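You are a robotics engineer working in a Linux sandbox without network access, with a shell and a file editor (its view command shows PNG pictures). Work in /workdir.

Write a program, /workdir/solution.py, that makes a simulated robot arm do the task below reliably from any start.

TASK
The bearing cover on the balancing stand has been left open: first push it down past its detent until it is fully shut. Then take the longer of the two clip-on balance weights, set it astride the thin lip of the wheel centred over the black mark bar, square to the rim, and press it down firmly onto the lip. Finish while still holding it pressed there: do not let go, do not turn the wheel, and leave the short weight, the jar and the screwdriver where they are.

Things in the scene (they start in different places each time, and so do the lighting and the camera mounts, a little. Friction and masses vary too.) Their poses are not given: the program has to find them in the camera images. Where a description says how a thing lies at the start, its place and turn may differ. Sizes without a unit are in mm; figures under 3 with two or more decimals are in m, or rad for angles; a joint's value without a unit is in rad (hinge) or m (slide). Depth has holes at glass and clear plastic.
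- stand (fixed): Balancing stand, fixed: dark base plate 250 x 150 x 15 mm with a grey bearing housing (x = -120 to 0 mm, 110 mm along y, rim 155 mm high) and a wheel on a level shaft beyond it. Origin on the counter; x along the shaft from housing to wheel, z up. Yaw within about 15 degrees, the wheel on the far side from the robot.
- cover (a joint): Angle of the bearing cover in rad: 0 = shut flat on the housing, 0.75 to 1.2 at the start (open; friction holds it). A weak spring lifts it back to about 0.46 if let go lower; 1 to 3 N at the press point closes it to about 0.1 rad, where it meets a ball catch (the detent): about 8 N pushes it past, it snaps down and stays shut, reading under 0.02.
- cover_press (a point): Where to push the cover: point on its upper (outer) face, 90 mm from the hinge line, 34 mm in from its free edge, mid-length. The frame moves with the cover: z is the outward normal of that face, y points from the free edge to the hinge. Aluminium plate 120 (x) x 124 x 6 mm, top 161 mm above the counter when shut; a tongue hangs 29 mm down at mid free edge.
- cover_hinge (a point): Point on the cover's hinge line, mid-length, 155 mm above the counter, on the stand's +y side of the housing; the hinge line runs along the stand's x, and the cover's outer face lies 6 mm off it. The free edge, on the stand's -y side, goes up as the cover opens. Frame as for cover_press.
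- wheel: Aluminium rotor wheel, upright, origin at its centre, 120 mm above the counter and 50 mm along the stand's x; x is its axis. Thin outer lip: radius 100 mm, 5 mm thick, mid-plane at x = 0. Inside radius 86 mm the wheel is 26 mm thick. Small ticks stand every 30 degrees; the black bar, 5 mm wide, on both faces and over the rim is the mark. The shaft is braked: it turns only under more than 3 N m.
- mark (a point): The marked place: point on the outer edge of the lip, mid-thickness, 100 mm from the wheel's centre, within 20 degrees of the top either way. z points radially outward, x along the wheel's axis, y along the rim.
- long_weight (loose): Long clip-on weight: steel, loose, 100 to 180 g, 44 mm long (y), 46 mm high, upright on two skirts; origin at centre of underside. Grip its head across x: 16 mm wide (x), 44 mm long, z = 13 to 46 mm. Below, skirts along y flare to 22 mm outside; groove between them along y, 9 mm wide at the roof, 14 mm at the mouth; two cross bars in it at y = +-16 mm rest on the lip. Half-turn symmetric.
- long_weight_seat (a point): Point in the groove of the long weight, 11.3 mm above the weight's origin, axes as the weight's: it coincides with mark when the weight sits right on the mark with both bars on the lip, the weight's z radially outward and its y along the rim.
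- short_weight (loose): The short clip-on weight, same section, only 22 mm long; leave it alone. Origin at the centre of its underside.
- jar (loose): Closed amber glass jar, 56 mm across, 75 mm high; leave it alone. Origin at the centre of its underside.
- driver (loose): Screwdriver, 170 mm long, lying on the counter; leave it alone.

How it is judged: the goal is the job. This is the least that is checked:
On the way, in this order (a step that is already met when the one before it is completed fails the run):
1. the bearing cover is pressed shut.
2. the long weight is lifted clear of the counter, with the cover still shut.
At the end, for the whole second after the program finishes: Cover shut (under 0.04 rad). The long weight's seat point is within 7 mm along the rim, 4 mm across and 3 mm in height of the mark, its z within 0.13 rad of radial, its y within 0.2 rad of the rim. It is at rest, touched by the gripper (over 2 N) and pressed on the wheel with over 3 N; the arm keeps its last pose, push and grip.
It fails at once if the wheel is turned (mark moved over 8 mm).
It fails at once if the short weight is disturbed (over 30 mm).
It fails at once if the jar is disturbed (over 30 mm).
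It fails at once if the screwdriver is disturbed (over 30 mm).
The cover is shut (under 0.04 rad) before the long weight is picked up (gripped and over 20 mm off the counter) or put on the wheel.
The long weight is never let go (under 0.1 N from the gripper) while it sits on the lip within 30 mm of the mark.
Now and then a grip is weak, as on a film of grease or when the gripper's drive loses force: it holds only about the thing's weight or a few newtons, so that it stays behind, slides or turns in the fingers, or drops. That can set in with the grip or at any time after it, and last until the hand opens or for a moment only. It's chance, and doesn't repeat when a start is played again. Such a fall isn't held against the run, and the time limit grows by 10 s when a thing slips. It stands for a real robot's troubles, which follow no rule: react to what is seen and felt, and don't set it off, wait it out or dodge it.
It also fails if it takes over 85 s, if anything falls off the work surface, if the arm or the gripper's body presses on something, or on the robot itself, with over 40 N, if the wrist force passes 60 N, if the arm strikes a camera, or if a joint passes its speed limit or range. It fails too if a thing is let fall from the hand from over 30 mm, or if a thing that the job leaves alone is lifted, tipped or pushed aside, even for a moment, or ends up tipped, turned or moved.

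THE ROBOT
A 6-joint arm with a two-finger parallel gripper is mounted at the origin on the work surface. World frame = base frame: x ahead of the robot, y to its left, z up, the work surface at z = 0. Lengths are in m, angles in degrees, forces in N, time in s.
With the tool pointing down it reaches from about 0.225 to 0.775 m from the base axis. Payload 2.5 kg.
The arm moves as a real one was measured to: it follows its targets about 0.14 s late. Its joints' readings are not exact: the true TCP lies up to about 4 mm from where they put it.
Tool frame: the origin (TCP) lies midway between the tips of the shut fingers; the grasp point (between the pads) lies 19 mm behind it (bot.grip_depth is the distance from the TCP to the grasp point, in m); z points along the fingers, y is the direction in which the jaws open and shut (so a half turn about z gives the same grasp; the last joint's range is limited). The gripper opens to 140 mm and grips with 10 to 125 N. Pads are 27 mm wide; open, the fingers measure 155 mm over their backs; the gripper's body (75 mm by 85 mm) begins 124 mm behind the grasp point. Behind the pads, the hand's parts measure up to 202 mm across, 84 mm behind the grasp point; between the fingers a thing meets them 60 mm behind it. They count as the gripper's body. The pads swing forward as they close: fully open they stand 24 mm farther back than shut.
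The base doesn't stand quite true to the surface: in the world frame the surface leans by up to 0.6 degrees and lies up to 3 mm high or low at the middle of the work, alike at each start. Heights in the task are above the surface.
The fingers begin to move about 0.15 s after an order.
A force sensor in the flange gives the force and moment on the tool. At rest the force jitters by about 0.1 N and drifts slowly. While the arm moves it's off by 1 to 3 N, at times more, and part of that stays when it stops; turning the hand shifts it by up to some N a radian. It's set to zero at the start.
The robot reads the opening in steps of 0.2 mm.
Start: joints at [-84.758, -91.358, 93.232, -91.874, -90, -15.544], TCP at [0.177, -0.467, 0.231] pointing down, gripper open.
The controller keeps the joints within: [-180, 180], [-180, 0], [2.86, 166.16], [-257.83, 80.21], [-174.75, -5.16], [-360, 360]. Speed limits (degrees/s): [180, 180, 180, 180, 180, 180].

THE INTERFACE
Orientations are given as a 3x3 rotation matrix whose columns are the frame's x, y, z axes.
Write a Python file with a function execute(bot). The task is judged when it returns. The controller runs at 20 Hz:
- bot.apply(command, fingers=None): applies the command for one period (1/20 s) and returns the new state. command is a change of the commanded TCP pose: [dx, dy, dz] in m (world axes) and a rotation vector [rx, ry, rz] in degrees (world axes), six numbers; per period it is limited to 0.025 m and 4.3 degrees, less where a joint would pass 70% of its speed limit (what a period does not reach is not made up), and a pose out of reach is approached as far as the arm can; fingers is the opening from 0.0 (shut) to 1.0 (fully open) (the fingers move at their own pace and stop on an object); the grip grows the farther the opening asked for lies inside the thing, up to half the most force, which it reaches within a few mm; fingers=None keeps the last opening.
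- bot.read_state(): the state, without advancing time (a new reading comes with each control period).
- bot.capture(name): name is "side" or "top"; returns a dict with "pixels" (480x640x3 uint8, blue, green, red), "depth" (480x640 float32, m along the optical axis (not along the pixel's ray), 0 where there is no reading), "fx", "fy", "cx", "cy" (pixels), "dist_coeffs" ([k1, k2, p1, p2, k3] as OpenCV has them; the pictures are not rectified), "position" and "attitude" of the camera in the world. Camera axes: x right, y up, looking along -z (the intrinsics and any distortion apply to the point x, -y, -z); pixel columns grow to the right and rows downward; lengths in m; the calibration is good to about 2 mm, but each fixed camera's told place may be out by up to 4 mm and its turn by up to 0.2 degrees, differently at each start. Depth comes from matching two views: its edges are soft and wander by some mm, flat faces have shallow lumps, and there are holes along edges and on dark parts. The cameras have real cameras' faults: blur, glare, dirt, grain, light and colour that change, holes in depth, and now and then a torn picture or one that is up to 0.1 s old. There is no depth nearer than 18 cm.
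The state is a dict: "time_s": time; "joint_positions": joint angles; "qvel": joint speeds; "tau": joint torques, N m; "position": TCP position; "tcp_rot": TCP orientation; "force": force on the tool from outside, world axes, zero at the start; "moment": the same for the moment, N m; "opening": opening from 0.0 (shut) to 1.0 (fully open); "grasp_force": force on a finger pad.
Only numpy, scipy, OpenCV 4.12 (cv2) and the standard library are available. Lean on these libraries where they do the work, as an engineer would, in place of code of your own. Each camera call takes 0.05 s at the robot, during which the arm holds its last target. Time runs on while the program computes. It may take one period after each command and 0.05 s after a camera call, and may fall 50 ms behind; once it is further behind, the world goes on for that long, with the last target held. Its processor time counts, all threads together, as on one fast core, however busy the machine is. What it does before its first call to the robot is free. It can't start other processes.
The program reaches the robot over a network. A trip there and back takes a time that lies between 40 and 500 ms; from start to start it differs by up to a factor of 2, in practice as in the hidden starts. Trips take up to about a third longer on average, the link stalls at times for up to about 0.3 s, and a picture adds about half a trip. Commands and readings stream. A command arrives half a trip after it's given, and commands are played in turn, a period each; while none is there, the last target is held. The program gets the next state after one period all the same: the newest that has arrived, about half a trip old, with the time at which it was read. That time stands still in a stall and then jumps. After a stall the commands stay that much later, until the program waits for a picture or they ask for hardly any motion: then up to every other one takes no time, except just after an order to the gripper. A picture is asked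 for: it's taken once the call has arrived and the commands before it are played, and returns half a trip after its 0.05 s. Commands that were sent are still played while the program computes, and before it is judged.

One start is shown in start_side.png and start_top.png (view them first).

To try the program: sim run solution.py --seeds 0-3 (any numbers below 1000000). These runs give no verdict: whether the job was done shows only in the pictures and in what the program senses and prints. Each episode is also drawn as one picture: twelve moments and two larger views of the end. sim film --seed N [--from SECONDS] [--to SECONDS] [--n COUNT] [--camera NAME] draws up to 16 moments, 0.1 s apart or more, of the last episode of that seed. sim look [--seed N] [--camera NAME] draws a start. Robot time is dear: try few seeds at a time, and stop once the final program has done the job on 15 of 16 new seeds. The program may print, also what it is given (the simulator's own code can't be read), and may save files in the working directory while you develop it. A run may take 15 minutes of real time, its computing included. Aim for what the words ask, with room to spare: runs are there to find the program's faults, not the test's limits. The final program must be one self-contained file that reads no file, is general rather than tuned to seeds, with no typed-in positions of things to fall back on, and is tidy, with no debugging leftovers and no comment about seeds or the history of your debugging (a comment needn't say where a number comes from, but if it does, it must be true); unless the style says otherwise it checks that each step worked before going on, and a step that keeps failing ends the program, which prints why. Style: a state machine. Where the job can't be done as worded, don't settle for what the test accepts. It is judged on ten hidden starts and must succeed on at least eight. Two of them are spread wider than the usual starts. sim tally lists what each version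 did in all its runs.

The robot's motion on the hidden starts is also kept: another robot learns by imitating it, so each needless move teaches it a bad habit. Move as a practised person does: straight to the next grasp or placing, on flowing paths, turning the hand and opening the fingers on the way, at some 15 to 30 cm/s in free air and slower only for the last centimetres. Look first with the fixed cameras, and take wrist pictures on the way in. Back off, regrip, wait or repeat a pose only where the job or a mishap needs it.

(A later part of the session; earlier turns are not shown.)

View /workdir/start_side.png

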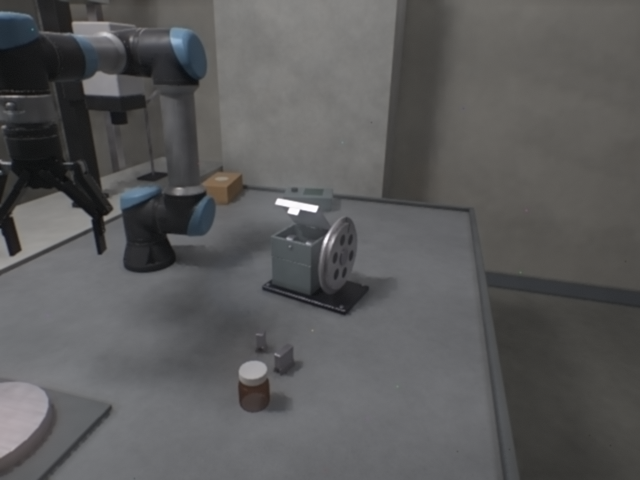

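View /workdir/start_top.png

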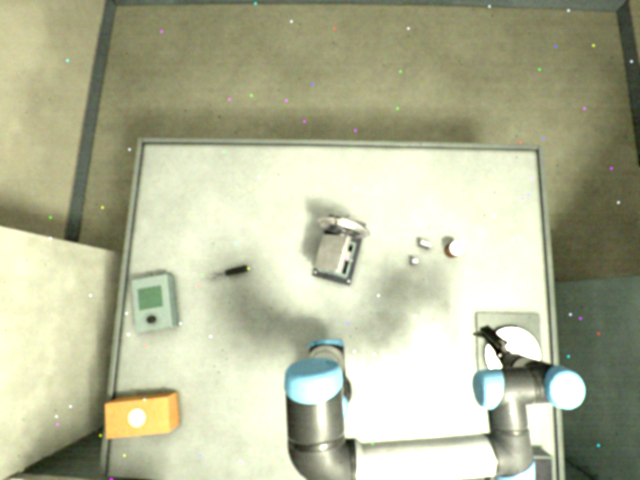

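```bash
cd /workdir; wc -l solution.py; sed -n 1,480p solution.py
```

```bash
cd /workdir; sed -n 480,1000p solution.py
```

```bash
cd /workdir; cat dev.py; echo ------; cat f2.py; echo -----; cat rv.py; sim tally
```

```text
1137 solution.py
"""Shut the bearing cover, then hold the long balance weight pressed on the wheel's mark.

The fixed cameras find the stand, the mark and the weight. While the hand presses the cover it is
measured against the stand, by touch and in the side picture, which takes out most of the error
between cameras and arm. The weight is then centred on the rim by feel.

Lengths are in m, angles in rad. Poses are (rotation, translation) in the counter frame: the world
frame levelled so that the counter is z = 0.
"""
from collections import Counter
from itertools import product

import cv2
import numpy as np
from scipy import ndimage
from scipy.interpolate import BSpline
from scipy.optimize import least_squares
from scipy.spatial import KDTree
from scipy.spatial.transform import Rotation

cv2.setNumThreads(1)

X, Y, Z = np.eye(3)
SIGNS = np.array(list(product((-1, 1), repeat=3)))
MID = np.array([0.5, 0.0, 0.0])              # middle of the arm's working range

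# The stand, in its own frame.
HINGE = np.array([-0.060, 0.059, 0.155])
COVER_TOP = np.array([-0.060, -0.003, 0.161])
HUB = np.array([0.050, 0.0, 0.120])
RIM = 0.100

# The weight, in its own frame.
WEIGHT_MID = np.array([0.0, 0.0, 0.023])
WEIGHT_HALF = np.array([0.011, 0.022, 0.023])
FLARES = Rotation.from_rotvec([-0.2 * Y, 0.2 * Y]).as_matrix()
SEAT = 0.0113                                # height of the seat point
TIPS = 0.016                                 # height of the finger tips in the working grip
GRIP = np.array([[0, -1, 0], [-1, 0, 0], [0, 0, -1.0]])      # tool axes in that grip
SAG = 0.030                                  # how far it can slip down and still be held

# The hand. One shut finger as bars in the tool's y-z plane: from, to, thickness, width.
FINGER = np.array([[2.2, 0, 2.2, -38, 4.4, 27], [5, -38, 5, -73, 10, 22], [7, -73, 12, -157, 6, 31],
                   [23, -74, 50, -162, 7, 25], [5, -72, 18, -77, 10, 27]]) / 1000
PAD_HALF = 0.0135
WRIST_RADIUS = 0.0367                        # as the side camera's depth shows it
STROKE = 0.140
SPARE = 0.028                                # opening beyond the width to be gripped
SQUEEZE = 0.003                              # a firm grip reads about this much under the width
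FIRM = 50.0                                  # N on a pad; a sound grip gives about 62

# The arm: Denavit-Hartenberg table, and masses lumped at the elbow, the wrist joints and the TCP.
DH_D = (0.1625, 0, 0, 0.1333, 0.0997, 0.0996)
DH_A = (0, -0.425, -0.3922, 0, 0, 0)
DH_TWIST = np.radians([90, 0, 0, 90, -90, 0])
MASSES = (6.4, 1.4, 1.4, 0.2, 2.5)

DT = 0.05
SPEED, ACCELERATION, BRAKING = 0.28, 0.6, 1.5
TURN_RATE, JOINT_RATE = 1.25, 1.7            # inside what the controller follows without clipping
TRIES = 8


class Failure(Exception):
    """The job cannot go on; the message says why."""


# ---------------------------------------------------------------- geometry

def rot(vector):
    return Rotation.from_rotvec(vector).as_matrix()


def rotvec(R):
    return Rotation.from_matrix(R).as_rotvec()


def norm(v):
    return np.linalg.norm(v, axis=-1)


def unit(v):
    return v / norm(v)


def planar(x):
    """The pose of something standing at x[0], x[1] with yaw x[2]."""
    return rot(x[2] * Z), np.array([x[0], x[1], 0.0])


def solid(excess):
    """Signed distance to a box or cylinder, from the excess over each of its half sizes."""
    return norm(np.maximum(excess, 0)) + np.minimum(excess.max(-1), 0)


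def hit_box(o, d, lo, hi):
    """Depth at which rays from o along d (3 x n) meet a box; inf where they miss it."""
    a, b = (lo - o)[:, None] / d, (hi - o)[:, None] / d
    near, far = np.minimum(a, b).max(0), np.maximum(a, b).min(0)
    return np.where(near < far, near, np.inf)


def hit_disc(o, d, x0, x1, radius):
    """The same for a disc on the stand's shaft."""
    oy, oz = o[1:] - HUB[1:]
    A, B = d[1] ** 2 + d[2] ** 2, oy * d[1] + oz * d[2]
    D = B * B - A * (oy * oy + oz * oz - radius * radius)
    root = np.sqrt(np.maximum(D, 0))
    a, b = (x0 - o[0]) / d[0], (x1 - o[0]) / d[0]
    near = np.maximum((-B - root) / A, np.minimum(a, b))
    far = np.minimum((-B + root) / A, np.maximum(a, b))
    return np.where((D > 0) & (near < far), near, np.inf)


def stand_distance(x, points):
    """Signed distance to the stand; x is its place, yaw and cover angle."""
    R, t = planar(x)
    p = (points - t) @ R
    cover = (p - HINGE) @ rot(-x[3] * X)
    wheel = np.stack([abs(p[..., 0] - HUB[0]), norm(p[..., 1:] - HUB[1:])], -1)
    return np.minimum.reduce([solid(abs(p - [-0.015, 0, 0]) - [0.125, 0.075, 0.015]),
                              solid(abs(p - [-0.060, 0, 0]) - [0.060, 0.055, 0.155]),
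                              solid(abs(cover - [0, -0.062, 0.003]) - [0.060, 0.062, 0.003]),
                              solid(wheel - [0.0025, RIM]), solid(wheel - [0.013, 0.086])])


def hand_points(gap):
    """Points on the outline of the hand, in the tool frame."""
    z = np.linspace(0, -0.24, 16)
    half_x = np.interp(-z, [0.070, 0.080, 0.135, 0.145], [PAD_HALF, 0.018, 0.018, 0.038])
    half_y = np.interp(-z, [0.030, 0.065, 0.078, 0.170, 0.200],
                       [gap / 2 + 0.007, gap / 2 + 0.011, gap / 2 + 0.028, gap / 4 + 0.065, 0.043])
    return np.vstack([np.c_[a * half_x, b * half_y, z] for a, b in product((-1, 0, 1), (-1, 1))])


def arm_posture(R, p):
    """For one or many tool poses: the joint angles (up to sign and offset) and the wrist housings' centres."""
    tool = R[..., 2]
    outer = p - (0.244 + DH_D[5]) * tool
    heading = np.arctan2(outer[..., 1], outer[..., 0]) - np.arcsin(DH_D[3] / np.maximum(norm(outer[..., :2]), 0.14))
    ahead = np.stack([np.cos(heading), np.sin(heading), 0 * heading], -1)
    left = np.cross(Z, ahead)
    link = np.cross(left, tool)
    link /= norm(link)[..., None]
    middle = outer + DH_D[4] * link
    reach, height, (upper, fore) = (middle * ahead).sum(-1), middle[..., 2] - DH_D[0], np.abs(DH_A[1:3])
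    elbow = np.arccos(np.clip((reach ** 2 + height ** 2 - upper ** 2 - fore ** 2) / (2 * upper * fore), -1, 1))
    shoulder = np.arctan2(height, reach) + np.arctan2(fore * np.sin(elbow), upper + fore * np.cos(elbow))
    joints = [heading, shoulder, elbow, np.arctan2(link[..., 2], (link * ahead).sum(-1)) - shoulder + elbow,
              np.arccos((tool * left).sum(-1)), np.arctan2((link * R[..., 0]).sum(-1), (link * R[..., 1]).sum(-1))]
    return np.stack(joints, -1), np.stack([outer, middle, middle - DH_D[3] * left], -2)


# ---------------------------------------------------------------- cameras and models

class Camera:
    """A fixed camera, with its pose in the counter frame and the mean of its latest pictures."""

    def __init__(self, shots):
        shot = shots[0]
        self.K = np.array([[shot["fx"], 0, shot["cx"]], [0, shot["fy"], shot["cy"]], [0, 0, 1]])
        self.dist = shot["dist_coeffs"]
        self.R, self.t = shot["attitude"], shot["position"]
        v, u = np.indices(shot["depth"].shape, np.float32)
        n = cv2.undistortPoints(np.dstack([u, v]).reshape(-1, 1, 2), self.K, self.dist).reshape(u.shape + (2,))
        self.rays = np.dstack([n[..., 0], -n[..., 1], -np.ones_like(u)])
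        self.load(shots)
        self.plane = self.fit_counter()
        level = rot([-self.plane[1], self.plane[0], 0])
        self.R, self.t = level @ self.R, level @ (self.t - MID - self.plane[2] * Z) + MID

    def load(self, shots):
        depths = np.array([s["depth"] for s in shots])
        count = (depths > 0).sum(0)
        self.depth = depths.sum(0) / np.maximum(count, 1)
        self.valid = 2 * count >= len(shots)
        # The darkest colour channel is the last to saturate and hides most hot pixels.
        darkest = [np.minimum.reduce(cv2.split(s["pixels"])) for s in shots]
        self.shade = np.log(np.mean(darkest, 0, np.float32) + 10)

    def cloud(self, window=np.s_[:, :]):
        return (self.rays[window] * self.depth[window][..., None]) @ self.R.T + self.t

    def fit_counter(self):
        """Slope along x, slope along y and height of the counter at MID."""
        p = self.cloud()[self.valid][::3] - MID
        p = p[(abs(p) < [0.3, 0.45, 0.02]).all(1)]
        A, keep = np.c_[p[:, :2], np.ones(len(p))], slice(None)
        for _ in range(4):
            plane = np.linalg.lstsq(A[keep], p[keep, 2], rcond=None)[0]
            error = p[:, 2] - A @ plane
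            keep = abs(error) < 2.5 * error[keep].std()
        return plane

    def project(self, p):
        q = (np.reshape(p, (-1, 3)) - self.t) @ self.R * [1, -1, -1]
        uv = cv2.projectPoints(q, np.zeros(3), np.zeros(3), self.K, self.dist)[0]
        return uv.reshape(np.shape(p)[:-1] + (2,))

    def window(self, centre, half):
        """The part of the picture that shows a box."""
        uv = self.project(centre + SIGNS * half).astype(int)
        size = np.array(self.depth.shape[::-1])
        (u0, v0), (u1, v1) = np.clip(uv.min(0) - 2, 0, size - 4), np.clip(uv.max(0) + 3, 4, size)
        return np.s_[v0:v1, u0:u1]

    def shade_at(self, p):
        uv = self.project(p).astype(np.float32)
        return cv2.remap(self.shade, uv[..., 0], uv[..., 1], cv2.INTER_CUBIC)


class Patch:
    """Part of a depth picture, against which models are ray-cast at twice its resolution."""

    def __init__(self, camera, centre, half):
        self.window = camera.window(centre, half)
        self.depth, self.valid = camera.depth[self.window], camera.valid[self.window]
        rays = cv2.resize(camera.rays[self.window], None, fx=2, fy=2)
        self.shape, self.eye = rays.shape[:2], camera.t
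        self.d = camera.R @ rays.reshape(-1, 3).T
        self.background = -self.eye[2] / self.d[2]

    def rays(self, R, t):
        return R.T @ (self.eye - t), R.T @ self.d

    def soften(self, values):
        """Blur a rendering as the camera does and bring it to the camera's resolution."""
        blurred = cv2.GaussianBlur(values.reshape(self.shape), (0, 0), 2.0)
        return cv2.resize(blurred, self.depth.shape[::-1], interpolation=cv2.INTER_AREA)


def render_stand(patch, x):
    o, d = patch.rays(*planar(x))
    housing = hit_box(o, d, (-0.120, -0.055, 0), (0, 0.055, 0.155))
    mouth = o[:, None] + d * (0.155 - o[2]) / d[2]
    hollow = (abs(mouth[0] + 0.060) < 0.054) & (abs(mouth[1]) < 0.049)
    walls = [(corner - o)[:, None] / d[:, hollow] for corner in ((-0.114, -0.049, 0.1), (-0.006, 0.049, 0.2))]
    housing[hollow] = np.maximum(*walls).min(0)
    swing = rot(x[3] * X)
    cover = swing @ (o - HINGE), swing @ d
    return np.minimum.reduce([
        patch.background, housing, hit_box(o, d, (-0.140, -0.075, 0), (0.110, 0.075, 0.015)),
        hit_disc(o, d, 0.0475, 0.0525, RIM), hit_disc(o, d, 0.037, 0.063, 0.086),
        hit_disc(o, d, -0.120, 0.050, 0.012), hit_disc(o, d, 0.030, 0.070, 0.018),
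        hit_box(*cover, (-0.060, -0.124, 0), (0.060, 0, 0.006)),
        hit_box(*cover, (-0.060, -0.124, -0.013), (0.060, -0.120, 0)),
        hit_box(*cover, (-0.015, -0.124, -0.029), (0.015, -0.120, 0))])


def weight_boxes(patch, R, t, length=0.044):
    """The patch's rays in the frame of the head and of each skirt, with that part's half sizes."""
    o, d = patch.rays(R, t)
    yield o - 0.029 * Z, d, np.array([0.008, length / 2, 0.017])
    for side, flare in zip((-1, 1), FLARES):
        yield flare @ (o - [side * 0.0077, 0, 0.0065]), flare @ d, np.array([0.002, length / 2, 0.0066])


def render_weight(patch, R, t, length=0.044):
    return np.minimum.reduce([patch.background,
                              *(hit_box(o, d, -half, half) for o, d, half in weight_boxes(patch, R, t, length))])


def render_faces(patch, R, t):
    """One mask for each visible face of the weight; its end faces count as one."""
    nearest, faces = patch.background, np.full(patch.d.shape[1], -1)
    for (o, d, half), names in zip(weight_boxes(patch, R, t), ([0, 1, 2], [3, 1, 4], [5, 1, 6])):
        depth = hit_box(o, d, -half, half)
        seen, nearest = depth < nearest, np.minimum(depth, nearest)
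        axis = (abs(o[:, None] + d[:, seen] * depth[seen]) / half[:, None]).argmax(0)
        faces[seen] = np.take(names, axis)
    return np.array([patch.soften(1.0 * (faces == name)) for name in range(7)])


def render_fingers(patch, R, p):
    """Silhouette of the shut fingers."""
    o, d = patch.rays(R, p)
    seen = np.zeros(d.shape[1], bool)
    for (y0, z0, y1, z1, thickness, width), side in product(FINGER, (-1, 1)):
        start, span = np.array([0, side * y0, z0]), np.array([0, side * (y1 - y0), z1 - z0])
        axes = np.array([X, np.cross(unit(span), X), unit(span)])
        half = np.array([width, thickness, norm(span)]) / 2
        seen |= np.isfinite(hit_box(axes @ (o - start - span / 2), axes @ d, -half, half))
    return seen.astype(np.float32)


def misfit(patches, render, *args):
    """Robust measure of how badly a rendering explains the measured depth."""
    return sum(np.log1p(((p.depth - p.soften(render(p, *args)))[p.valid] / 0.01) ** 2).sum() for p in patches)


def shading_misfit(patch, picture, usable, R, t):
    """How badly the picture is explained by a weight near this pose with one grey level on each face."""
    mid, errors = t + R @ WEIGHT_MID, []
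    for yaw in (-0.07, 0, 0.07):
        turned = rot(yaw * Z) @ R
        faces = render_faces(patch, turned, mid - turned @ WEIGHT_MID)
        covered = faces.sum(0)
        outside, inside = 1.0 * (covered < 0.05), usable & (covered >= 0.05)
        if inside.sum() < 30:
            return 1.0
        A = faces[:, inside].T
        solver = np.linalg.solve(A.T @ A + 0.01 * np.eye(len(faces)), A.T)
        spread = cv2.GaussianBlur(outside, (0, 0), 1.5) + 1e-9
        for du, dv in product(np.arange(-1.5, 1.6, 0.5), repeat=2):
            moved = cv2.warpAffine(picture, np.array([[1, 0, du], [0, 1, dv]]), picture.shape[::-1],
                                   borderMode=cv2.BORDER_REPLICATE)
            own = (moved - (1 - covered) * cv2.GaussianBlur(moved * outside, (0, 0), 1.5) / spread)[inside]
            errors.append(abs(own - A @ (solver @ own)).mean())
    return min(errors) + 0.01


def fit_depth(patches, render, x, steps, rounds=6):
    """Refine the parameters x of a rendering by Gauss-Newton, trusting depth less along its edges."""
    x = np.array(x, float)
    for i in range(rounds):
        if i % 3 == 0:
            J = np.vstack([np.stack([p.soften(render(p, x + e) - render(p, x - e))[p.valid] / 2
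                                     for e in np.diag(steps)], 1) for p in patches])
        error, sigma = [], []
        for p in patches:
            model = p.soften(render(p, x))
            slope = cv2.dilate(np.hypot(*np.gradient(model)), np.ones((3, 3)))
            error.append((p.depth - model)[p.valid])
            sigma.append(np.hypot(0.003, 0.6 * slope)[p.valid])
        error, sigma = np.concatenate(error), np.concatenate(sigma)
        A = J.T / (sigma ** 2 + (error / 2.5) ** 2)
        x += steps * np.linalg.solve(A @ J + 0.05 * np.eye(len(x)), A @ error)
    return x


def blobs(camera, points, mask, smallest, largest):
    """The points of each connected part of a mask that has a fitting size and is within reach."""
    labels, _ = ndimage.label(mask)
    for k, window in enumerate(ndimage.find_objects(labels), 1):
        p = points[window][(labels[window] == k) & camera.valid[window]]
        if smallest <= len(p) <= largest and 0.22 < norm(p.mean(0)[:2]) < 0.82:
            yield p


# ---------------------------------------------------------------- the scene

class Scene:
    """What the cameras tell of the stand, the mark, the long weight and the other things."""

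    def __init__(self, shots):
        self.cameras = self.side, self.top = Camera(shots["side"]), Camera(shots["top"])
        self.stand = self.find_stand()
        self.R, self.t = planar(self.stand)
        self.mark, self.mark_contrast = self.find_mark()
        self.weight, self.others = self.find_things()
        self.first_depths = [camera.depth for camera in self.cameras]
        self.first_cover = self.stand[3]
        P = self.top.cloud()[self.top.valid]
        P = P[(abs(P[:, 2] - 0.065) < 0.05) & (norm(P[:, :2] - self.weight[1][:2]) > 0.04)]
        self.fixtures = KDTree(P[stand_distance(self.stand, P) > 0.03, :2])      # ground plan of what else stands about

    def at(self, p):
        """From the stand's frame to the counter frame."""
        return np.asarray(p) @ self.R.T + self.t

    def on_rim(self, angle):
        """Pose of the weight when seated at this angle from the top of the wheel."""
        R = self.R @ rot(-angle * X)
        return R, self.at(HUB) + (RIM - SEAT) * R[:, 2]

    def support(self, p):
        """Height of the level surface under a point: shut cover, base plate or counter."""
        x, y, z = np.moveaxis((p - self.t) @ self.R, -1, 0)
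        cover = (abs(x - COVER_TOP[0]) < 0.065) & (abs(y - COVER_TOP[1]) < 0.067) & (z > 0.15)
        plate = (abs(x + 0.015) < 0.125) & (abs(y) < 0.075)
        return np.select([cover, plate], [COVER_TOP[2], 0.015], 0.0)

    def distance(self, points):
        """Signed distance to the nearest of the counter, the stand and the things to be left alone."""
        gaps = [solid(np.stack([norm(points[..., :2] - centre) - radius, points[..., 2] - height], -1))
                for centre, radius, height in self.others]
        return np.minimum.reduce([points[..., 2], stand_distance(self.stand, points), *gaps])

    def find_stand(self):
        """Fit the stand in each camera, then shift both cameras so that they agree on it."""
        clouds = [camera.cloud() for camera in self.cameras]
        tall = self.top.valid & (abs(clouds[1] - MID - [0.05, 0, 0.2]) < [0.32, 0.45, 0.1]).all(-1)
        if tall.sum() < 300:
            raise Failure("the stand is not in view")
        labels, _ = ndimage.label(ndimage.binary_dilation(tall))
        c = clouds[1][tall & (labels == np.bincount(labels[tall]).argmax())].mean(0)
        points = np.vstack([P[camera.valid & (norm(P[..., :2] - c[:2]) < 0.17) & (abs(P[..., 2] - 0.165) < 0.135)][::k]
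                            for camera, P, k in zip(self.cameras, clouds, (12, 4))])
        fits = [least_squares(stand_distance, [c[0] + 0.02, c[1], yaw, 0.95], args=(points,), loss="cauchy",
                              f_scale=0.006, x_scale=[0.01, 0.01, 0.1, 0.1], max_nfev=25,
                              bounds=([-2, -2, -1, 0], [2, 2, 1, 1.5])) for yaw in (-0.25, 0.25)]
        x = min(fits, key=lambda fit: fit.cost).x
        poses = [fit_depth([Patch(camera, [x[0] - 0.015, x[1], 0.135], [0.135, 0.11, 0.135])], render_stand, x,
                           [0.0015, 0.0015, 0.015, 0.02]) for camera in self.cameras]
        if (abs(poses[0] - poses[1]) > [0.02, 0.02, 0.07, 0.15]).any():
            raise Failure("the cameras disagree about the stand")
        x = np.mean(poses, 0)
        for camera, pose in zip(self.cameras, poses):
            camera.t = camera.t + np.r_[(x - pose)[:2], 0]
        return x

    def find_mark(self):
        """Angle of the black bar from the top of the wheel, and the contrast it is seen with."""
        def on_wheel(x, r, a):
            return self.at(HUB + np.stack(np.broadcast_arrays(x, r * np.sin(a), r * np.cos(a)), -1))

        def dark_line(camera, face):
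            x, r = np.array([[0, 2.5, 2.5, 6, 10, 13, 13], [100, 95, 88, 86, 86, 84, 76]])[..., None] / 1000
            left, mid, right = (camera.shade_at(on_wheel(face * x, r, angles + k * 0.0055 / r)) for k in (-1, 0, 1))
            return ((left + right) / 2 - mid).mean(0)

        angles = np.radians(np.arange(-25, 25.1, 0.25))
        score = dark_line(self.top, -1) + dark_line(self.side, 1) / 2

        # The bar lies midway between two of the wheel's six holes, which glare does not hide.
        ring = np.radians(np.arange(0, 360, 5.0))
        dx, dz = np.mgrid[-3:3.1:0.5, -3:3.1].reshape(2, -1, 1) / 1000
        shade = self.side.shade_at(on_wheel(0.013 + dx, 0.050, ring) + dz[..., None] * Z)
        wave = (shade * np.exp(6j * ring)).mean(1)
        best = abs(wave).argmax()
        between_holes = np.angle(wave[best]) / 6
        if abs(wave[best]) * 2 ** 0.5 > 0.8 * shade[best].std() and abs(between_holes) < angles[-1]:
            score[abs(angles - between_holes) > 0.04] = -np.inf
            return 0.65 * between_holes + 0.35 * angles[score.argmax()], max(2 * abs(wave[best]), score.max())
        return angles[score.argmax()], score.max()

    def find_things(self):
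        """Pose of the long weight, and a cylinder (centre, radius, height) round each other thing."""
        P = self.top.cloud()
        raised = cv2.GaussianBlur(np.where(self.top.valid, P[..., 2], 0), (0, 0), 0.8) > 0.014
        things, candidates = [], []
        for p in blobs(self.top, P, raised, 15, 400):
            height = np.percentile(p[:, 2], 90)
            crown = p[p[:, 2] > 0.7 * height, :2]
            centre = crown.mean(0)
            if height > 0.1 or stand_distance(self.stand, np.r_[centre, 0.01]) < 0.01:
                continue
            things.append((centre, np.percentile(norm(crown - centre), 95) + 0.004, height + 0.005))
            if len(p) < 170 and 0.033 < height < 0.056:
                across = np.linalg.eigh(np.cov(p[:, :2].T))[1][:, 0]
                guess = [*centre, np.arctan2(across[1], across[0])]
                patches = [Patch(camera, [*centre, 0.023], [0.027, 0.027, 0.023]) for camera in self.cameras]
                (x, as_long), (_, as_short) = (self.fit_standing(patches, guess, length) for length in (0.044, 0.022))
                candidates.append((as_long / as_short, len(things) - 1, x))
        if not candidates or min(candidates)[0] > (1.0 if len(candidates) == 1 else 1.3):
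            raise Failure("the long weight is not in view")
        _, index, x = min(candidates)
        del things[index]
        return planar(x), things

    @staticmethod
    def fit_standing(patches, guess, length):
        def render(patch, x):
            return render_weight(patch, *planar(x), length)
        x = fit_depth(patches, render, guess, [0.0015, 0.0015, 0.07])
        return x, misfit(patches, render, x)

    def cover_looks_shut(self):
        edge = [Patch(self.side, self.at([-0.060, -0.060, 0.160]), [0.045, 0.020, 0.020])]
        shut, at_detent = (misfit(edge, render_stand, np.r_[self.stand[:3], angle]) for angle in (0, 0.09))
        return shut < at_detent

    def hand_error(self, R, p):
        """How far, on the level, the shut hand is seen from the given pose; zero if it is not made out."""
        side = self.side
        patch = Patch(side, p - 0.07 * R[:, 2], [0.060, 0.020, 0.066])
        rows, columns = patch.window
        picture = side.shade[rows.start - 4:rows.stop + 4, columns.start - 6:columns.stop + 6]
        outline = -patch.soften(render_fingers(patch, R, p))
        match = cv2.matchTemplate(*(cv2.Sobel(a, cv2.CV_32F, 1, 0) for a in (picture, outline)), cv2.TM_CCORR_NORMED)
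        _, quality, _, (u, v) = cv2.minMaxLoc(cv2.resize(match, None, fx=11, fy=11, interpolation=cv2.INTER_LANCZOS4))
        if quality < 0.45:
            print("The hand is not clear in the picture; going by touch alone.")
            return np.zeros(3)
        shift = side.R @ [(u - 5) / 11 - 6, 4 - (v - 5) / 11, 0] * ((side.t - p) @ side.R[:, 2]) / side.K[0, 0]
        away = unit((p - side.t) * [1, 1, 0])
        right = np.cross(away, Z)
        error = (shift @ right) * right

        # The fingers are too thin for depth: the range is taken from the round wrist above them.
```

```text
        # The fingers are too thin for depth: the range is taken from the round wrist above them.
        window = side.window(p - 0.265 * R[:, 2], [0.04, 0.04, 0.06])
        q = side.cloud(window)[side.valid[window]] - p - error
        behind = -q @ R[:, 2]
        q += behind[:, None] * R[:, 2]
        front = (abs(behind - 0.265) < 0.06) & (abs(behind - 0.246) > 0.012) & (abs(q @ right) < 0.02) & (norm(q) < 0.06)
        if front.sum() > 50:
            error += np.median(q[front] @ away + np.sqrt(WRIST_RADIUS ** 2 - (q[front] @ right) ** 2)) * away
        return error

    def search_weight(self):
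        """The ways the weight may be lying after a mishap, likeliest first; empty if it is not seen."""
        spots = []
        for camera, first in zip(self.cameras, self.first_depths):
            P, empty = camera.cloud(), self.empty_depth(camera, first)
            down = -camera.rays @ camera.R[2]
            edges = cv2.dilate(np.hypot(*np.gradient(empty)), np.ones((3, 3)))
            rise = np.where(camera.valid, (empty - camera.depth - edges) * down, 0).clip(0, 0.02)
            low = (P[..., 2] < self.support(P) + 0.055) | (self.rim_distance(P) < 0.04)
            for p in blobs(camera, P, low & (cv2.GaussianBlur(rise, (0, 0), 1.0) > 0.007), 20, 1500):
                c = np.median(p, 0)
                if self.fixtures.query(c[:2])[0] > 0.012:
                    spots.append((len(p), c))
        found = [self.resting_poses(c) for _, c in sorted(spots, key=lambda spot: -spot[0])[:3]]
        return max([(60.0, []), *found], key=lambda f: f[0])[1]

    def rim_distance(self, p):
        """Distance to the upper part of the wheel's lip."""
        q = (p - self.at(HUB)) @ self.R
        return np.where(q[..., 2] > 0.08, np.hypot(q[..., 0], norm(q[..., 1:]) - RIM), np.inf)

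    def empty_depth(self, camera, first):
        """The first depth picture as it would be with the cover shut and the weight gone."""
        empty = first.copy()
        patch = Patch(camera, self.at([-0.060, 0, 0.21]), [0.09, 0.09, 0.08])
        changes = [(patch, render_stand(patch, np.r_[self.stand[:3], self.first_cover]), render_stand(patch, self.stand))]
        patch = Patch(camera, self.weight[1] + WEIGHT_MID, [0.035] * 3)
        changes.append((patch, render_weight(patch, *self.weight), patch.background))
        for patch, before, after in changes:
            changed = ndimage.binary_dilation(patch.soften(abs(before - after)) > 0.002, iterations=2)
            empty[patch.window][changed] = patch.soften(after)[changed]
        return empty

    def resting_poses(self, c):
        """How much a weight near c improves the fit to the pictures, and its poses, likeliest first."""
        astride = self.rim_distance(c) < 0.04
        floor = c[2] - 0.025 if astride else self.support(c)
        patches = [Patch(camera, [c[0], c[1], floor + 0.023], [0.042, 0.042, 0.025]) for camera in self.cameras]
        for camera, patch in zip(self.cameras, patches):
            patch.background = render_stand(patch, self.stand)
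            patch.valid = patch.valid & (camera.cloud(patch.window)[..., 2] < floor + 0.06)

        def fit(pose, guesses, steps):
            def render(patch, x):
                return render_weight(patch, *pose(x))
            x = fit_depth(patches, render, min(guesses, key=lambda g: misfit(patches, render, g)), steps)
            return misfit(patches, render, x), x, pose(x)

        def resting(tilt, height):
            def pose(x):
                R = rot(x[2] * Z) @ rot(tilt)
                return R, [x[0], x[1], floor + height] - R @ WEIGHT_MID
            return pose

        if astride:
            fits = [fit(lambda x: self.on_rim(x[0]), np.arange(-0.6, 0.61, 0.05)[:, None], [0.015])]
        else:
            steps, yaws = [0.0015, 0.0015, 0.07], np.arange(8) * np.pi / 8
            on_end, on_side = resting(np.pi / 2 * X, 0.022), resting(1.636 * Y, 0.0095)
            standing = fit(resting(0 * Z, 0.023), [[c[0], c[1], yaw] for yaw in yaws], steps)
            lying = fit(on_side, [[c[0], c[1], yaw / 2] for yaw in yaws], steps)
            if standing[0] < lying[0]:
                fits, others = [standing], [(resting(np.pi * X, 0.023), 0), (on_end, 0), (on_end, 2)]
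            else:
                fits, others = [lying], [(on_side, 1), (on_side, 2), (on_side, 3)]
            fits += [fit(pose, [fits[0][1] + quarters * np.pi / 2 * Z], steps) for pose, quarters in others]

        # These differ only in where the skirts are, which depth and shading together tell.
        view = patches[0]
        hand = self.side.valid[view.window] & ~view.valid
        picture, usable = np.exp(self.side.shade[view.window]), ~ndimage.binary_dilation(hand, iterations=2)
        fits.sort(key=lambda f: f[0] / 100 + 3 * np.log(shading_misfit(view, picture, usable, *f[2]))
                  - 0.3 * (f[2][0][2, 2] > 0.8))
        return misfit(patches, lambda patch: patch.background) - fits[0][0], [f[2] for f in fits]


# ---------------------------------------------------------------- the arm

def joint_wrench(state):
    """Force and moment at the TCP (world axes) from the joint torques, up to a slowly varying bias.

    Unlike the flange sensor's, this moment is fine enough to tell where the weight bears on the lip.
    """
    R, o, axes, origins = rot(np.pi * Z), np.zeros(3), [], []
    for q, d, a, twist in zip(np.radians(state["joint_positions"]), DH_D, DH_A, DH_TWIST):
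        axes.append(R[:, 2])
        origins.append(o)
        R = R @ rot(q * Z)
        o, R = o + R @ [a, 0, d], R @ rot(twist * X)
    axes, origins, tau = np.array(axes), np.array(origins), np.array(state["tau"])
    for k, (mass, at) in enumerate(zip(MASSES, [*origins[2:], state["position"]]), 2):
        tau[:k] -= 9.81 * mass * np.cross(axes[:k], at - origins[:k])[:, 2]
    return -np.linalg.solve(np.hstack([np.cross(axes, state["position"] - origins), axes]), tau).reshape(2, 3)


class Path:
    """A smooth timed curve, guided by control points, with the hand turning on its middle part."""

    def __init__(self, points, R0, R1, end_speed=0.02):
        degree = min(3, len(points) - 1)
        knots = np.r_[[0] * degree, np.linspace(0, 1, len(points) - degree + 1), [1] * degree]
        curve = BSpline(knots, np.array(points), degree)(np.linspace(0, 1, 400))
        arc = np.r_[0, np.cumsum(norm(np.diff(curve, axis=0)) + 1e-9)]
        s = arc[-1] * (1 - np.cos(np.linspace(0, np.pi, 120))) / 2
        self.points = np.stack([np.interp(s, arc, c) for c in curve.T], 1)
        self.R0, self.turn = R0, rotvec(R1 @ R0.T)
        begin, end = min(0.03, 0.15 * s[-1]), s[-1] - min(0.04, 0.2 * s[-1])
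        self.turned = np.interp(s, [begin, end], [0, 1])
        self.turned = ndimage.gaussian_filter1d(self.turned, 3, mode="nearest")
        bend = ndimage.median_filter(norm(np.gradient(np.gradient(self.points, s, axis=0), s, axis=0)), 3)
        self.attitudes = rot(self.turned[:, None] * self.turn) @ R0
        self.joints = np.unwrap(arm_posture(self.attitudes, self.points)[0], axis=0)
        spin = norm(self.turn) * np.gradient(self.turned, s)
        joint_spin = abs(np.gradient(self.joints, s, axis=0)).max(1)
        v = np.minimum.reduce([np.sqrt(1.0 / (bend + 1e-6)), TURN_RATE / (spin + 1e-6),
                               JOINT_RATE / (joint_spin + 1e-6), end_speed + 3 * (s[-1] - s)])
        v = np.r_[0, np.minimum(v[1:], SPEED)]
        v = np.sqrt((v ** 2 + 2 * ACCELERATION * abs(s[:, None] - s)).min(1))
        self.times = np.r_[0, np.cumsum(2 * np.diff(s) / (v[1:] + v[:-1]))]

    def pose(self, time):
        turned = np.interp(time, self.times, self.turned) if time < self.times[-1] else 1.0
        return rot(turned * self.turn) @ self.R0, np.array([np.interp(time, self.times, c) for c in self.points.T])


class Arm:
    """The robot in the counter frame. R and p are the commanded pose; readings come some 0.5 s late."""

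    def __init__(self, bot, plane):
        self.bot, self.state = bot, bot.read_state()
        self.tilt = rot([plane[1], -plane[0], 0])
        self.offset = MID - (MID + plane[2] * Z) @ self.tilt
        self.R, self.p = self.tilt.T @ self.state["tcp_rot"], self.tcp
        self.fresh = True                # the last period brought a new reading
        self.forces = []
        self.zero = np.zeros(3)
        self.held_gap, self.slipped = None, False

    @property
    def tcp(self):
        return self.state["position"] @ self.tilt + self.offset

    @property
    def force(self):
        return (self.state["force"] - self.zero) @ self.tilt

    @property
    def gap(self):
        return self.state["opening"] * STROKE

    @property
    def firm(self):
        return self.state["grasp_force"] > FIRM

    @property
    def empty(self):
        return self.gap < 0.008

    def correct(self, error):
        """Take note that the hand is really this far from where it was thought to be."""
        self.offset, self.p = self.offset + error, self.p + error

    def resync(self):
        """At rest in free air: make sure that the commanded pose is where the arm is."""
        self.state = self.bot.read_state()
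        self.R, self.p = self.tilt.T @ self.state["tcp_rot"], self.tcp

    def tare(self, readings=6):
        self.zero = np.median(self.forces[-readings:], 0)

    def step(self, p=None, R=None, gap=None):
        p, R = self.p if p is None else p, self.R if R is None else R
        command = np.r_[self.tilt @ (p - self.p), np.degrees(self.tilt @ rotvec(R @ self.R.T))]
        state = self.bot.apply(command, None if gap is None else gap / STROKE)
        self.fresh = state["time_s"] > self.state["time_s"]
        self.state, self.p, self.R = state, p, R
        self.forces.append(state["force"])
        if self.held_gap is not None and (not self.firm or abs(self.gap - self.held_gap) > 0.0006):
            self.slipped = True

    def wait(self, done, seconds=2.0, gap=None):
        for _ in range(round(seconds / DT)):
            self.step(gap=gap)
            if done():
                return True
        return False

    def settle(self):
        self.wait(lambda: norm(self.tcp - self.p) < 0.001, 1.5)

    def follow(self, path, gap=None, stop=lambda: False):
        """Run along a path and set the fingers on the way. If stop() comes true, brake and return False."""
        time, rate = 0.0, 1.0
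        while time < path.times[-1] and rate > 0:
            time += rate * DT
            R, p = path.pose(time)
            speed = (norm(p - self.p) + 0.15 * norm(rotvec(R @ self.R.T))) / DT
            self.step(p, R, gap if time > min(0.25, path.times[-1] / 2) else None)
            if rate < 1 or stop():
                rate *= max(0.0, 1 - BRAKING * DT / (speed + 1e-6))
        return rate == 1

    def push(self, down, lead, shift=0.0):
        """One period of feeling forward: the target runs no more than lead ahead of the reported TCP.

        The arm is a spring of about 15 N/mm, so this bounds the force however late the readings are.
        """
        advance = 0.4 * ((self.tcp - self.p) @ down + lead)
        retreat = 0.0005 if -self.force @ down > 3 else 0.0
        self.step(self.p + shift + down * np.clip(advance, -retreat, 0.0006))

    def close(self):
        """Close the fingers and wait until they have come to rest."""
        gaps = [self.gap]

        def at_rest():
            if self.fresh:
                gaps.append(self.gap)
            return self.gap < gaps[0] - 0.004 and np.ptp(gaps[-2 if self.firm else -4:]) < 0.0003
        self.wait(at_rest, gap=0.0)
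        self.held_gap, self.slipped = self.gap, False

    def open(self, gap):
        self.held_gap = None
        self.wait(lambda: self.gap > gap - 0.004, gap=gap)


# ---------------------------------------------------------------- the job

class Job:
    """The state machine. Each state is a method that returns the next state, or None at the end.

    survey -> shut_cover -> pick -> grip -> carry -> lower -> centre -> press
    After a slip: after_slip -> grip, or [set_down ->] find_weight -> pick.
    A weight that has fallen over: pick -> grip -> set_down -> find_weight.
    """

    def __init__(self, bot):
        self.bot = bot
        self.shots = {"side": [], "top": []}
        self.scene = self.arm = None
        self.rest_pose = None            # where the hand hides nothing from the cameras
        self.poses = []                  # how the weight may be lying, likeliest first
        self.grasp = self.width = None   # tool pose and width of the present grip
        self.held_corners = None         # the weight's corners in the tool frame
        self.release = None              # tool pose at which a fallen weight is to be stood up
        self.frame = self.seat = None    # the mark's axes, and the TCP with the weight seated there
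        self.free_wrench = []            # joint wrenches with the weight hanging free over the lip
        self.centred = False

    def run(self):
        visits, state = Counter(), self.survey
        while state:
            name = state.__name__
            visits[name] += 1
            if visits[name] > TRIES:
                raise Failure(f"the step '{name}' has not worked in {TRIES} tries")
            state = state()

    # ---- looking

    def capture(self, shots, rounds):
        for _, name in product(range(rounds), shots):
            shots[name].append(self.bot.capture(name))
        return shots

    def survey(self):
        self.capture(self.shots, 2)
        last_try = len(self.shots["top"]) >= 6
        try:
            self.scene = Scene(self.shots)
            if self.scene.mark_contrast < (0.01 if last_try else 0.06):
                raise Failure("the mark cannot be made out")
        except Failure:
            if last_try:
                raise
            return self.survey
        self.arm = Arm(self.bot, (self.scene.side.plane + self.scene.top.plane) / 2)
        self.rest_pose = self.arm.R, self.arm.p
        self.poses = [self.scene.weight]
        return self.shut_cover

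    def find_weight(self):
        arm, scene = self.arm, self.scene
        arm.open(max(arm.gap, 0.016) + SPARE)
        self.release = None
        if scene.distance(arm.p) < 0.07:
            back = arm.p - 0.05 * arm.R[:, 2]
            arm.follow(Path([arm.p, back, back + 0.04 * Z], arm.R, arm.R, end_speed=0.05))
        for out_of_the_way in (False, True):
            if out_of_the_way:
                self.travel(*self.rest_pose, arm.gap)
                arm.settle()
            for camera, shots in zip(scene.cameras, self.capture({"side": [], "top": []}, 2).values()):
                camera.load(shots)
            arm.resync()
            self.poses = scene.search_weight()
            if self.poses:
                return self.pick
        raise Failure("the long weight was lost and is nowhere to be seen")

    # ---- moving

    def travel(self, R, p, gap=None, leave=Z, arrive=Z, around=None, end_speed=0.02, stop=lambda: False):
        """Go to a pose by the shortest arch that keeps clear, leaving and arriving along given directions.

        The weight is either in the hand or, if it is to be kept clear of, at the pose `around`.
        """
        arm = self.arm
        outline, holding = hand_points(gap or arm.gap), arm.held_gap is not None
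        if holding:
            outline = np.vstack([outline, self.held_corners, self.held_corners + arm.slipped * SAG * Z])

        def room_at(attitudes, tcp):
            points = outline @ np.swapaxes(attitudes, -1, -2) + tcp[..., None, :]
            room = self.scene.distance(points)
            if around is not None:
                # The open fingers must pass it closely, so it counts as a little farther away.
                room = np.minimum(room, solid(abs((points - around[1]) @ around[0] - WEIGHT_MID) - WEIGHT_HALF) + 0.011)
            return room.min(-1)

        angle = norm(rotvec(R @ arm.R.T))
        a = arm.p + np.clip(0.05 - room_at(arm.R, arm.p), 0, 0.05) * leave
        b = p + min(0.05, norm(p - a) / 2 + 0.04 * angle) * arrive
        # A held weight goes straight up at first, so that it is not tipped over if it stays behind.
        arches, start = [], np.linspace(arm.p, a, 4 if holding else 2)
        for rise, inset in product((0, 0.025, 0.05, 0.09, 0.14), (0.3, 0.15, 0.0)):
            summit = max(a[2], b[2]) + rise
            knees = [end + inset * (other - end) for end, other in ((a, b), (b, a))]
            knees = [k + (summit - k[2]) * (1 - 2 * inset if rise == 0 else 1 - inset) * Z for k in knees]
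            arches.append(np.array([*start, *knees, b, p]))
        best_margin, best_path = -np.inf, None
        for arch in sorted(arches, key=lambda points: norm(np.diff(points, axis=0)).sum()):
            path = Path(arch, arm.R, R, end_speed)
            tcp, turned = path.points[::7], path.turned[::7] * angle
            room = room_at(path.attitudes[::7], tcp)
            wanted = np.minimum(room[0] + 0.25 * norm(tcp - arm.p) + 0.02 * turned,
                                room[-1] + 0.25 * norm(tcp - p) + 0.02 * (angle - turned)) - 0.003
            margin = min((room - np.minimum(wanted, 0.025)).min(), 0.1 * (path.joints[:, 2].min() - 0.15))
            if margin > best_margin:
                best_margin, best_path = margin, path
            if margin >= 0:
                break
        return arm.follow(best_path, gap, stop)

    def facing(self, R):
        """Of a tool attitude and its half turn, the one nearer to the attitude used at the stand."""
        return R if R[:, 1] @ self.scene.R @ GRIP[:, 1] >= 0 else R @ rot(np.pi * Z)

    def clearance(self, R, p, gap):
        """Least distance of hand and wrist from the things around; negative if the pose will not do."""
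        joints, wrist = arm_posture(R, p)
        if not (0.3 < joints[2] < 2.6 and norm(wrist[0, :2]) > 0.26):
            return -1.0
        hand = hand_points(gap) @ R.T + p
        # The finger tips are meant to come close to the surface that the weight rests on.
        hand[:, 2] = np.maximum(hand[:, 2], self.scene.support(p) + 0.015)
        return min(self.scene.distance(hand).min(), self.scene.distance(wrist).min() - 0.07)

    # ---- the cover

    def shut_cover(self):
        arm, scene = self.arm, self.scene

        def tips_on_cover(angle, radius=0.090):
            return scene.at(HINGE + rot(-angle * X) @ [0, -radius, 0.006] + (PAD_HALF - 0.002) * Y)

        angle, shut = scene.stand[3], tips_on_cover(0)
        if angle > 0:
            behind = tips_on_cover(angle + 0.4, 0.110)
            over = np.r_[behind[:2], HINGE[2] + 0.124 * np.sin(angle) + 0.05]
            swing = [tips_on_cover(a) for a in np.linspace(angle + 0.1, 0.2, 5)]
            points = [arm.p, over + scene.R @ [0, -0.14, 0], over + scene.R @ [0, 0.02, 0], behind, *swing]
            arm.follow(Path([*points, shut + 0.0065 * Z], arm.R, scene.R @ GRIP), gap=0.0)
            arm.tare(40)
            scene.stand[3] = 0.0

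        # The detent gives way under about 8 N; only the shut cover bears twice that.
        for _ in range(round(12 / DT)):
            height = arm.tcp[2] - shut[2]
            if height < -0.010 or (height < 0.010 and arm.force[2] > 16):
                break
            arm.push(-Z, 0.0022)
        if arm.force[2] < 12:
            raise Failure("the cover could not be felt to shut")
        touch = arm.tcp + 0.0005 * Z
        arm.step(arm.tcp - 0.0008 * Z)
        scene.side.load([self.bot.capture("side")])
        if not scene.cover_looks_shut():
            print("The cover does not look shut; pressing again.")
            return self.shut_cover
        arm.correct(scene.hand_error(arm.R, np.r_[touch[:2], shut[2]]) + (shut[2] - touch[2]) * Z)
        print("The cover is shut.")
        return self.pick

    # ---- taking the weight

    def pick(self):
        """Grip the weight: by its head if it stands upright and free, or else so as to stand it up."""
        arm, plan = self.arm, None
        while plan is None:
            if not self.poses:
                raise Failure("the long weight lies where the hand cannot get at it")
            R, t = self.poses.pop(0)
            grasp = self.facing(R @ GRIP), t + TIPS * R[:, 2]
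            ready = R[2, 2] > 0.8 and self.clearance(*grasp, 0.016 + SPARE) > 0
            plan = (grasp, 0.016, None) if ready else self.plan_righting(R, t)
        self.grasp, self.width, self.release = plan
        tool, p = self.grasp
        self.held_corners = (t + (WEIGHT_MID + SIGNS * WEIGHT_HALF) @ R.T - p) @ tool
        self.travel(tool, p, self.width + SPARE, leave=-arm.R[:, 2], arrive=-tool[:, 2], around=(R, t))
        return self.grip

    def grip(self):
        arm = self.arm
        arm.close()
        if arm.empty:
            print("The fingers have closed on nothing.")
            return self.find_weight
        if not arm.firm:
            print("The grip is weak; gripping again.")
            arm.open(self.width + SPARE)
            return self.grip
        if abs(arm.gap + SQUEEZE - self.width) > 0.0022:
            print("The weight does not lie as thought.")
            arm.open(self.width + SPARE)
            return self.pick if self.poses else self.find_weight
        return self.carry if self.release is None else self.set_down

    def parking_places(self):
        """Free level places for the weight: where it stood at first, and the shut cover."""
        return self.scene.weight, (self.scene.R, self.scene.at(COVER_TOP))

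    def leaning_grasps(self, R, t):
        """Grasps across a level axis of the weight, each with its width and the turn to give the weight."""
        floor, inverted = self.scene.support(t + R @ WEIGHT_MID), R[2, 2] < -0.8
        for axis, width, aim in ((0, 0.022, 0.018) if inverted else (0, 0.016, 0.031), (1, 0.044, 0.020), (2, 0.046, 0.023)):
            if abs(R[2, axis]) > 0.3:
                continue
            jaw, target = unit(R[:, axis] * [1, 1, 0]), t + aim * R[:, 2]
            turns = [-np.pi / 2, np.pi / 2] if inverted else [np.arctan2(jaw @ np.cross(R[:, 2], Z), R[2, 2])]
            for lean in np.radians(np.arange(-60, 61, 15)):
                along = rot(lean * jaw) @ -Z
                # The pads' corners stay off the surface and, when they grip the head, off the skirts.
                depth = min(0.012, (target[2] - floor - 0.003 - PAD_HALF * abs(np.sin(lean))) / np.cos(lean))
                if width == 0.016:
                    cos = -along @ R[:, 2]
                    if cos < -0.1:
                        continue
                    depth = min(depth, (aim - TIPS - PAD_HALF * np.sqrt(max(1 - cos ** 2, 0))) / max(cos, 0.01))
                grasp = self.facing(np.c_[np.cross(jaw, along), jaw, along]), target + depth * along
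                for turn in [0.0] + (turns if axis < 2 else []):
                    if abs(lean + turn) < 1.15:
                        yield grasp, width, rot(turn * jaw)

    def plan_righting(self, R, t):
        """A grasp, its width, and the tool pose that sets the weight down in a free place; or None.

        The weight is turned as far towards upright as the room allows, at most by a right angle.
        """
        mid, best_cost, best = t + R @ WEIGHT_MID, np.inf, None
        for (tool, p), width, turn in self.leaning_grasps(R, t):
            room = self.clearance(tool, p, width + SPARE)
            effort = 3 * (1 - (turn @ R)[2, 2]) + 2 * (2 + tool[2, 2] + (turn @ tool)[2, 2])
            if room < 0.003 or effort - 50 * min(room, 0.015) > best_cost:
                continue
            for (_, place), yaw in product(self.parking_places(), np.radians(np.arange(-180, 180, 30))):
                T = rot(yaw * Z) @ turn
                if (T @ tool)[:, 1] @ self.scene.R @ GRIP[:, 1] < 0:
                    continue
                release = T @ tool, place + (abs(T @ R)[2] @ WEIGHT_HALF) * Z + T @ (p - mid)
                least = min(room, self.clearance(*release, width + SPARE))
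                cost = effort + 0.2 * abs(yaw) + 3 * norm(place - mid) - 50 * min(least, 0.015)
                if least > 0.003 and cost < best_cost:
                    best_cost, best = cost, ((tool, p), width, release)
        return best

    def just_above(self, R, p):
        """Whether the hand can get to this pose by a short way straight down."""
        arm = self.arm
        return norm((arm.p - p)[:2]) < 0.004 and arm.p[2] - p[2] < SAG + 0.005 and norm(rotvec(R @ arm.R.T)) < 0.1

    def touch_down(self, height):
        """Lower the held weight until it bears on something or the TCP is a little below this height."""
        arm = self.arm
        arm.tare()
        for _ in range(round(12 / DT)):
            if arm.force[2] > 6 or arm.tcp[2] < height - 0.003 or arm.empty:
                break
            arm.push(-Z, 0.0028)
        arm.step(np.r_[arm.p[:2], max(arm.p[2], arm.tcp[2])])

    def set_down(self):
        """Stand the held weight on a free place, to take it afresh."""
        arm = self.arm
        if self.release is None:
            R, t = min(self.parking_places(), key=lambda pose: norm(pose[1] - arm.p))
            self.release = self.facing(R @ GRIP), t + TIPS * Z
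        (R, p), slipped = self.release, arm.slipped
        leave = -arm.R[:, 2] if self.scene.rim_distance(arm.p) < 0.05 else Z
        if not self.just_above(R, p) and not self.travel(
                R, p + (SAG if slipped else 0.006) * Z, leave=leave, end_speed=0.008,
                stop=lambda: arm.empty or arm.slipped != slipped):
            return self.find_weight if arm.empty else self.set_down
        self.touch_down(p[2])
        return self.find_weight

    # ---- seating the weight

    def carry(self):
        arm = self.arm
```

```text

# ================= development harness (not part of the solution) =================
import pickle, time as _time
FAULT = globals().get('FAULT')
class Spy:
    def __init__(s,bot): s.bot=bot; s.log=[]; s.shots=[]; s.tag=''; s.job=None; s.n=0; s.done=False; s.f=None
    def read_state(s): return s.bot.read_state()
    def capture(s,n): c=s.bot.capture(n); s.shots.append((s.tag,n,len(s.log),c)) if len(s.shots)<24 or s.tag=='end' else 0; return c
    def apply(s,c,f=None):
        if f is not None: s.f=f
        if FAULT: f=FAULT(s,s.f)
        st=s.bot.apply(c,f); a=s.job.arm
        s.log.append((s.tag,np.array(c),st,a.p.copy(),a.offset.copy())); return st
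def _wrap(name):
    fn=getattr(Job,name)
    def w(self):
        b=self.bot; b.tag=name; b.n=0; t0=b.read_state()['time_s']
        r=fn(self); s=b.read_state(); x=''
        if name=='survey' and self.arm: sc=self.scene; x='stand %s mark %.1f (%.2f) w %s'%(sc.stand.round(3),np.degrees(sc.mark),sc.mark_contrast,sc.weight[1].round(3)); b.off0=self.arm.offset
        if name=='shut_cover': x='corr %s'%((self.arm.offset-b.off0)*1e3).round(1)
        if name=='grip': x='gap %.1f %s'%(self.arm.gap*1e3,'' if self.release is None else 'lean %.0f -> %.0f at %s'%(np.degrees(np.arccos(-self.arm.R[2,2])),np.degrees(np.arccos(-self.release[0][2,2])),self.release[1].round(3)))
        if name=='find_weight': x=str([(R[:,2].round(1).tolist(),R[2].round(1).tolist()) for R,t in self.poses])+str(self.poses[0][1].round(3))
        if name in('lower','centre','press'):
            R,o=self.scene.on_rim(self.scene.mark); x='pos %s F %s'%(((self.arm.tcp-o-TIPS*R[:,2])@R*1e3).round(1),(self.arm.force@R).round(1))
            if name=='press' and self.free_wrench: x+=' cop %s'%(self.bearing_point([joint_wrench(l[2])@self.arm.tilt@R for l in b.log[-10:]])*1e3).round(1)
        print('  [%5.1f] %s %s'%(s['time_s'],name,x)); return r
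    w.__name__=name; setattr(Job,name,w)
for _n in 'survey shut_cover pick grip carry lower centre press after_slip set_down find_weight'.split(): _wrap(_n)
def execute(bot):
    spy=Spy(bot); job=spy.job=Job(spy)
    try: job.run()
    except Failure as f: print('Stopped:',f)
    finally:
        for i in range(20): spy.tag='after'; spy.apply(np.zeros(6))
        if job.frame is not None: print('  after 1 s: load %.1f'%((spy.log[-1][2]['force']-job.arm.zero)@job.frame[:,2]))
        spy.tag='end'; spy.capture('side'); spy.capture('top')
        name='logs/r_%d.pkl'%int(job.scene.stand[0]*1e5); print(' ',name)
        pickle.dump(dict(log=spy.log,shots=spy.shots,frame=job.frame,seat=job.seat,tilt=job.arm.tilt,stand=job.scene.stand,mark=job.scene.mark),open(name,'wb'))
------

def FAULT(s,f):
    import os
    j=s.job; a=j.arm
    if not hasattr(s,'mode'):
        i=0
        while True:
            try: os.mkdir('lock/%d'%i); break
            except FileExistsError: i+=1
        s.mode=open('modes').read().split()[i]; s.k=0; print('  MODE',s.mode)
    m=s.mode
    if s.done: return f
    h=((a.p-j.seat)@j.frame[:,2]) if j.seat is not None else 1
    if m=='bias' and s.tag=='carry': s.done=True; a.offset=a.offset+.007*j.frame[:,0]
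    if m in('blip','lipdrop','airblip'):
        if s.k or (m=='blip' and s.tag=='lower' and h<.008) or (m=='lipdrop' and s.tag=='carry' and norm(a.p-j.seat)<.024) or (m=='airblip' and s.tag=='carry' and norm(a.p-j.seat)<.2):
            s.k+=1
            if s.k>{'blip':3,'lipdrop':8,'airblip':1}[m]: s.done=True; return f
            return (.0175 if m!='airblip' else .0163)/.14
    if m in('weaklip','weaklift'):
        if s.k or (m=='weaklip' and s.tag=='lower' and h<.008) or (m=='weaklift' and s.tag=='carry'):
            s.k+=1
            if f>.05: s.done=True; return f
            return .0157/.14
    return f
-----
import pickle,sys
from solution import *
np.set_printoptions(precision=1,suppress=True)
tiles=[];plots=[]
for f in sys.argv[1:]:
    o=pickle.load(open(f,'rb')); sh=o['shots']
    s=Scene({n:[c for t,m,i,c in sh if t=='survey' and m==n] for n in('side','top')}); s.stand[3]=0
    press=[c for t,m,i,c in sh if t=='shut_cover'][-1]; s.side.load([press])
    edge=[Patch(s.side,s.at([-.06,-.06,.16]),[.045,.02,.02])]; ratio=misfit(edge,render_stand,np.r_[s.stand[:3],0])/misfit(edge,render_stand,np.r_[s.stand[:3],.09])
    end=[c for t,m,i,c in sh if t=='end' and m=='side'][0]; s.side.load([end])
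    ratio2=misfit(*(([Patch(s.side,s.at([-.06,-.06,.16]),[.045,.02,.02])],render_stand)),np.r_[s.stand[:3],0])/misfit([Patch(s.side,s.at([-.06,-.06,.16]),[.045,.02,.02])],render_stand,np.r_[s.stand[:3],.09])
    R,t=s.on_rim(s.mark); print(f,'cover ratio %.2f end %.2f'%(ratio,ratio2))
    u,v=s.side.project(t).astype(int); k=7; u0,v0=u-32,v-28
    g=end['pixels'][v0:v0+56,u0:u0+48].astype(float); g=((g-g.min())/np.ptp(g))**.7*255
    g=cv2.resize(g.astype(np.uint8),None,fx=k,fy=k,interpolation=cv2.INTER_CUBIC)
    for q in [[a,-.022,c] for a,c in((-.008,.046),(.008,.046),(-.011,0),(.011,0))]+[[.011,.022,0]]:
        cv2.circle(g,tuple(((s.side.project(t+R@q)-[u0,v0]+.5)*k).astype(int)),2,(0,0,255),-1)
    cv2.putText(g,f[7:12],(4,16),0,.6,(0,255,255)); tiles.append(g)
    L=o['log']; T=np.array([l[2]['time_s'] for l in L]); P=np.array([l[2]['position'] for l in L]); F=norm(np.array([l[2]['force'] for l in L])); m=np.r_[True,np.diff(T)>0]; T,P,F=T[m],P[m],F[m]
    V=norm(np.diff(P,axis=0))/np.diff(T); im=np.full((170,2016,3),255,np.uint8); sc=2000/max(30,T[-1])
    for x in range(0,int(2000/sc)): cv2.line(im,(int(x*sc),160),(int(x*sc),170),(0,0,0))
    for y,c in((V*500,(255,0,0)),(F[1:]*4,(0,0,255)),(P[1:,2]*450,(0,160,0))): cv2.polylines(im,[np.c_[T[1:]*sc,160-y].astype(np.int32)],False,c)
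    plots.append(im)
while len(tiles)%6: tiles.append(tiles[0]*0)
cv2.imwrite('v.png',np.vstack([np.hstack(tiles[i:i+6]) for i in range(0,len(tiles),6)]+plots[:6]))
version 1, collect.py: 2 runs, on seeds 0-1; peak wrist force 0 N, highest fall 0 mm, largest shift of a thing to be left alone 0 mm
version 2, collect.py: 12 runs, on seeds 2-13; peak wrist force 0 N, highest fall 0 mm, largest shift of a thing to be left alone 0 mm
version 3, e.py: 2 runs, on seeds 0-1; peak wrist force 26 N, highest fall 0 mm, largest shift of a thing to be left alone 0 mm
version 4, e.py: 6 runs, on seeds 2-7; peak wrist force 27 N, highest fall 0 mm, largest shift of a thing to be left alone 0 mm
version 5, d.py: 4 runs, on seeds 2-5; peak wrist force 33 N, highest fall 0 mm, largest shift of a thing to be left alone 0 mm
version 6, d.py: 4 runs, on seeds 8-11; peak wrist force 30 N, highest fall 158 mm, largest shift of a thing to be left alone 0 mm
version 7, d.py: 3 runs, on seeds 6-7,10; peak wrist force 63 N, highest fall 4 mm, largest shift of a thing to be left alone 0 mm
version 8, d.py: 4 runs, on seeds 14-17; peak wrist force 32 N, highest fall 148 mm, largest shift of a thing to be left alone 0 mm
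version 9, d.py: 6 runs, on seeds 18-23; peak wrist force 30 N, highest fall 144 mm, largest shift of a thing to be left alone 0 mm
The program as it stands hasn't run.
```

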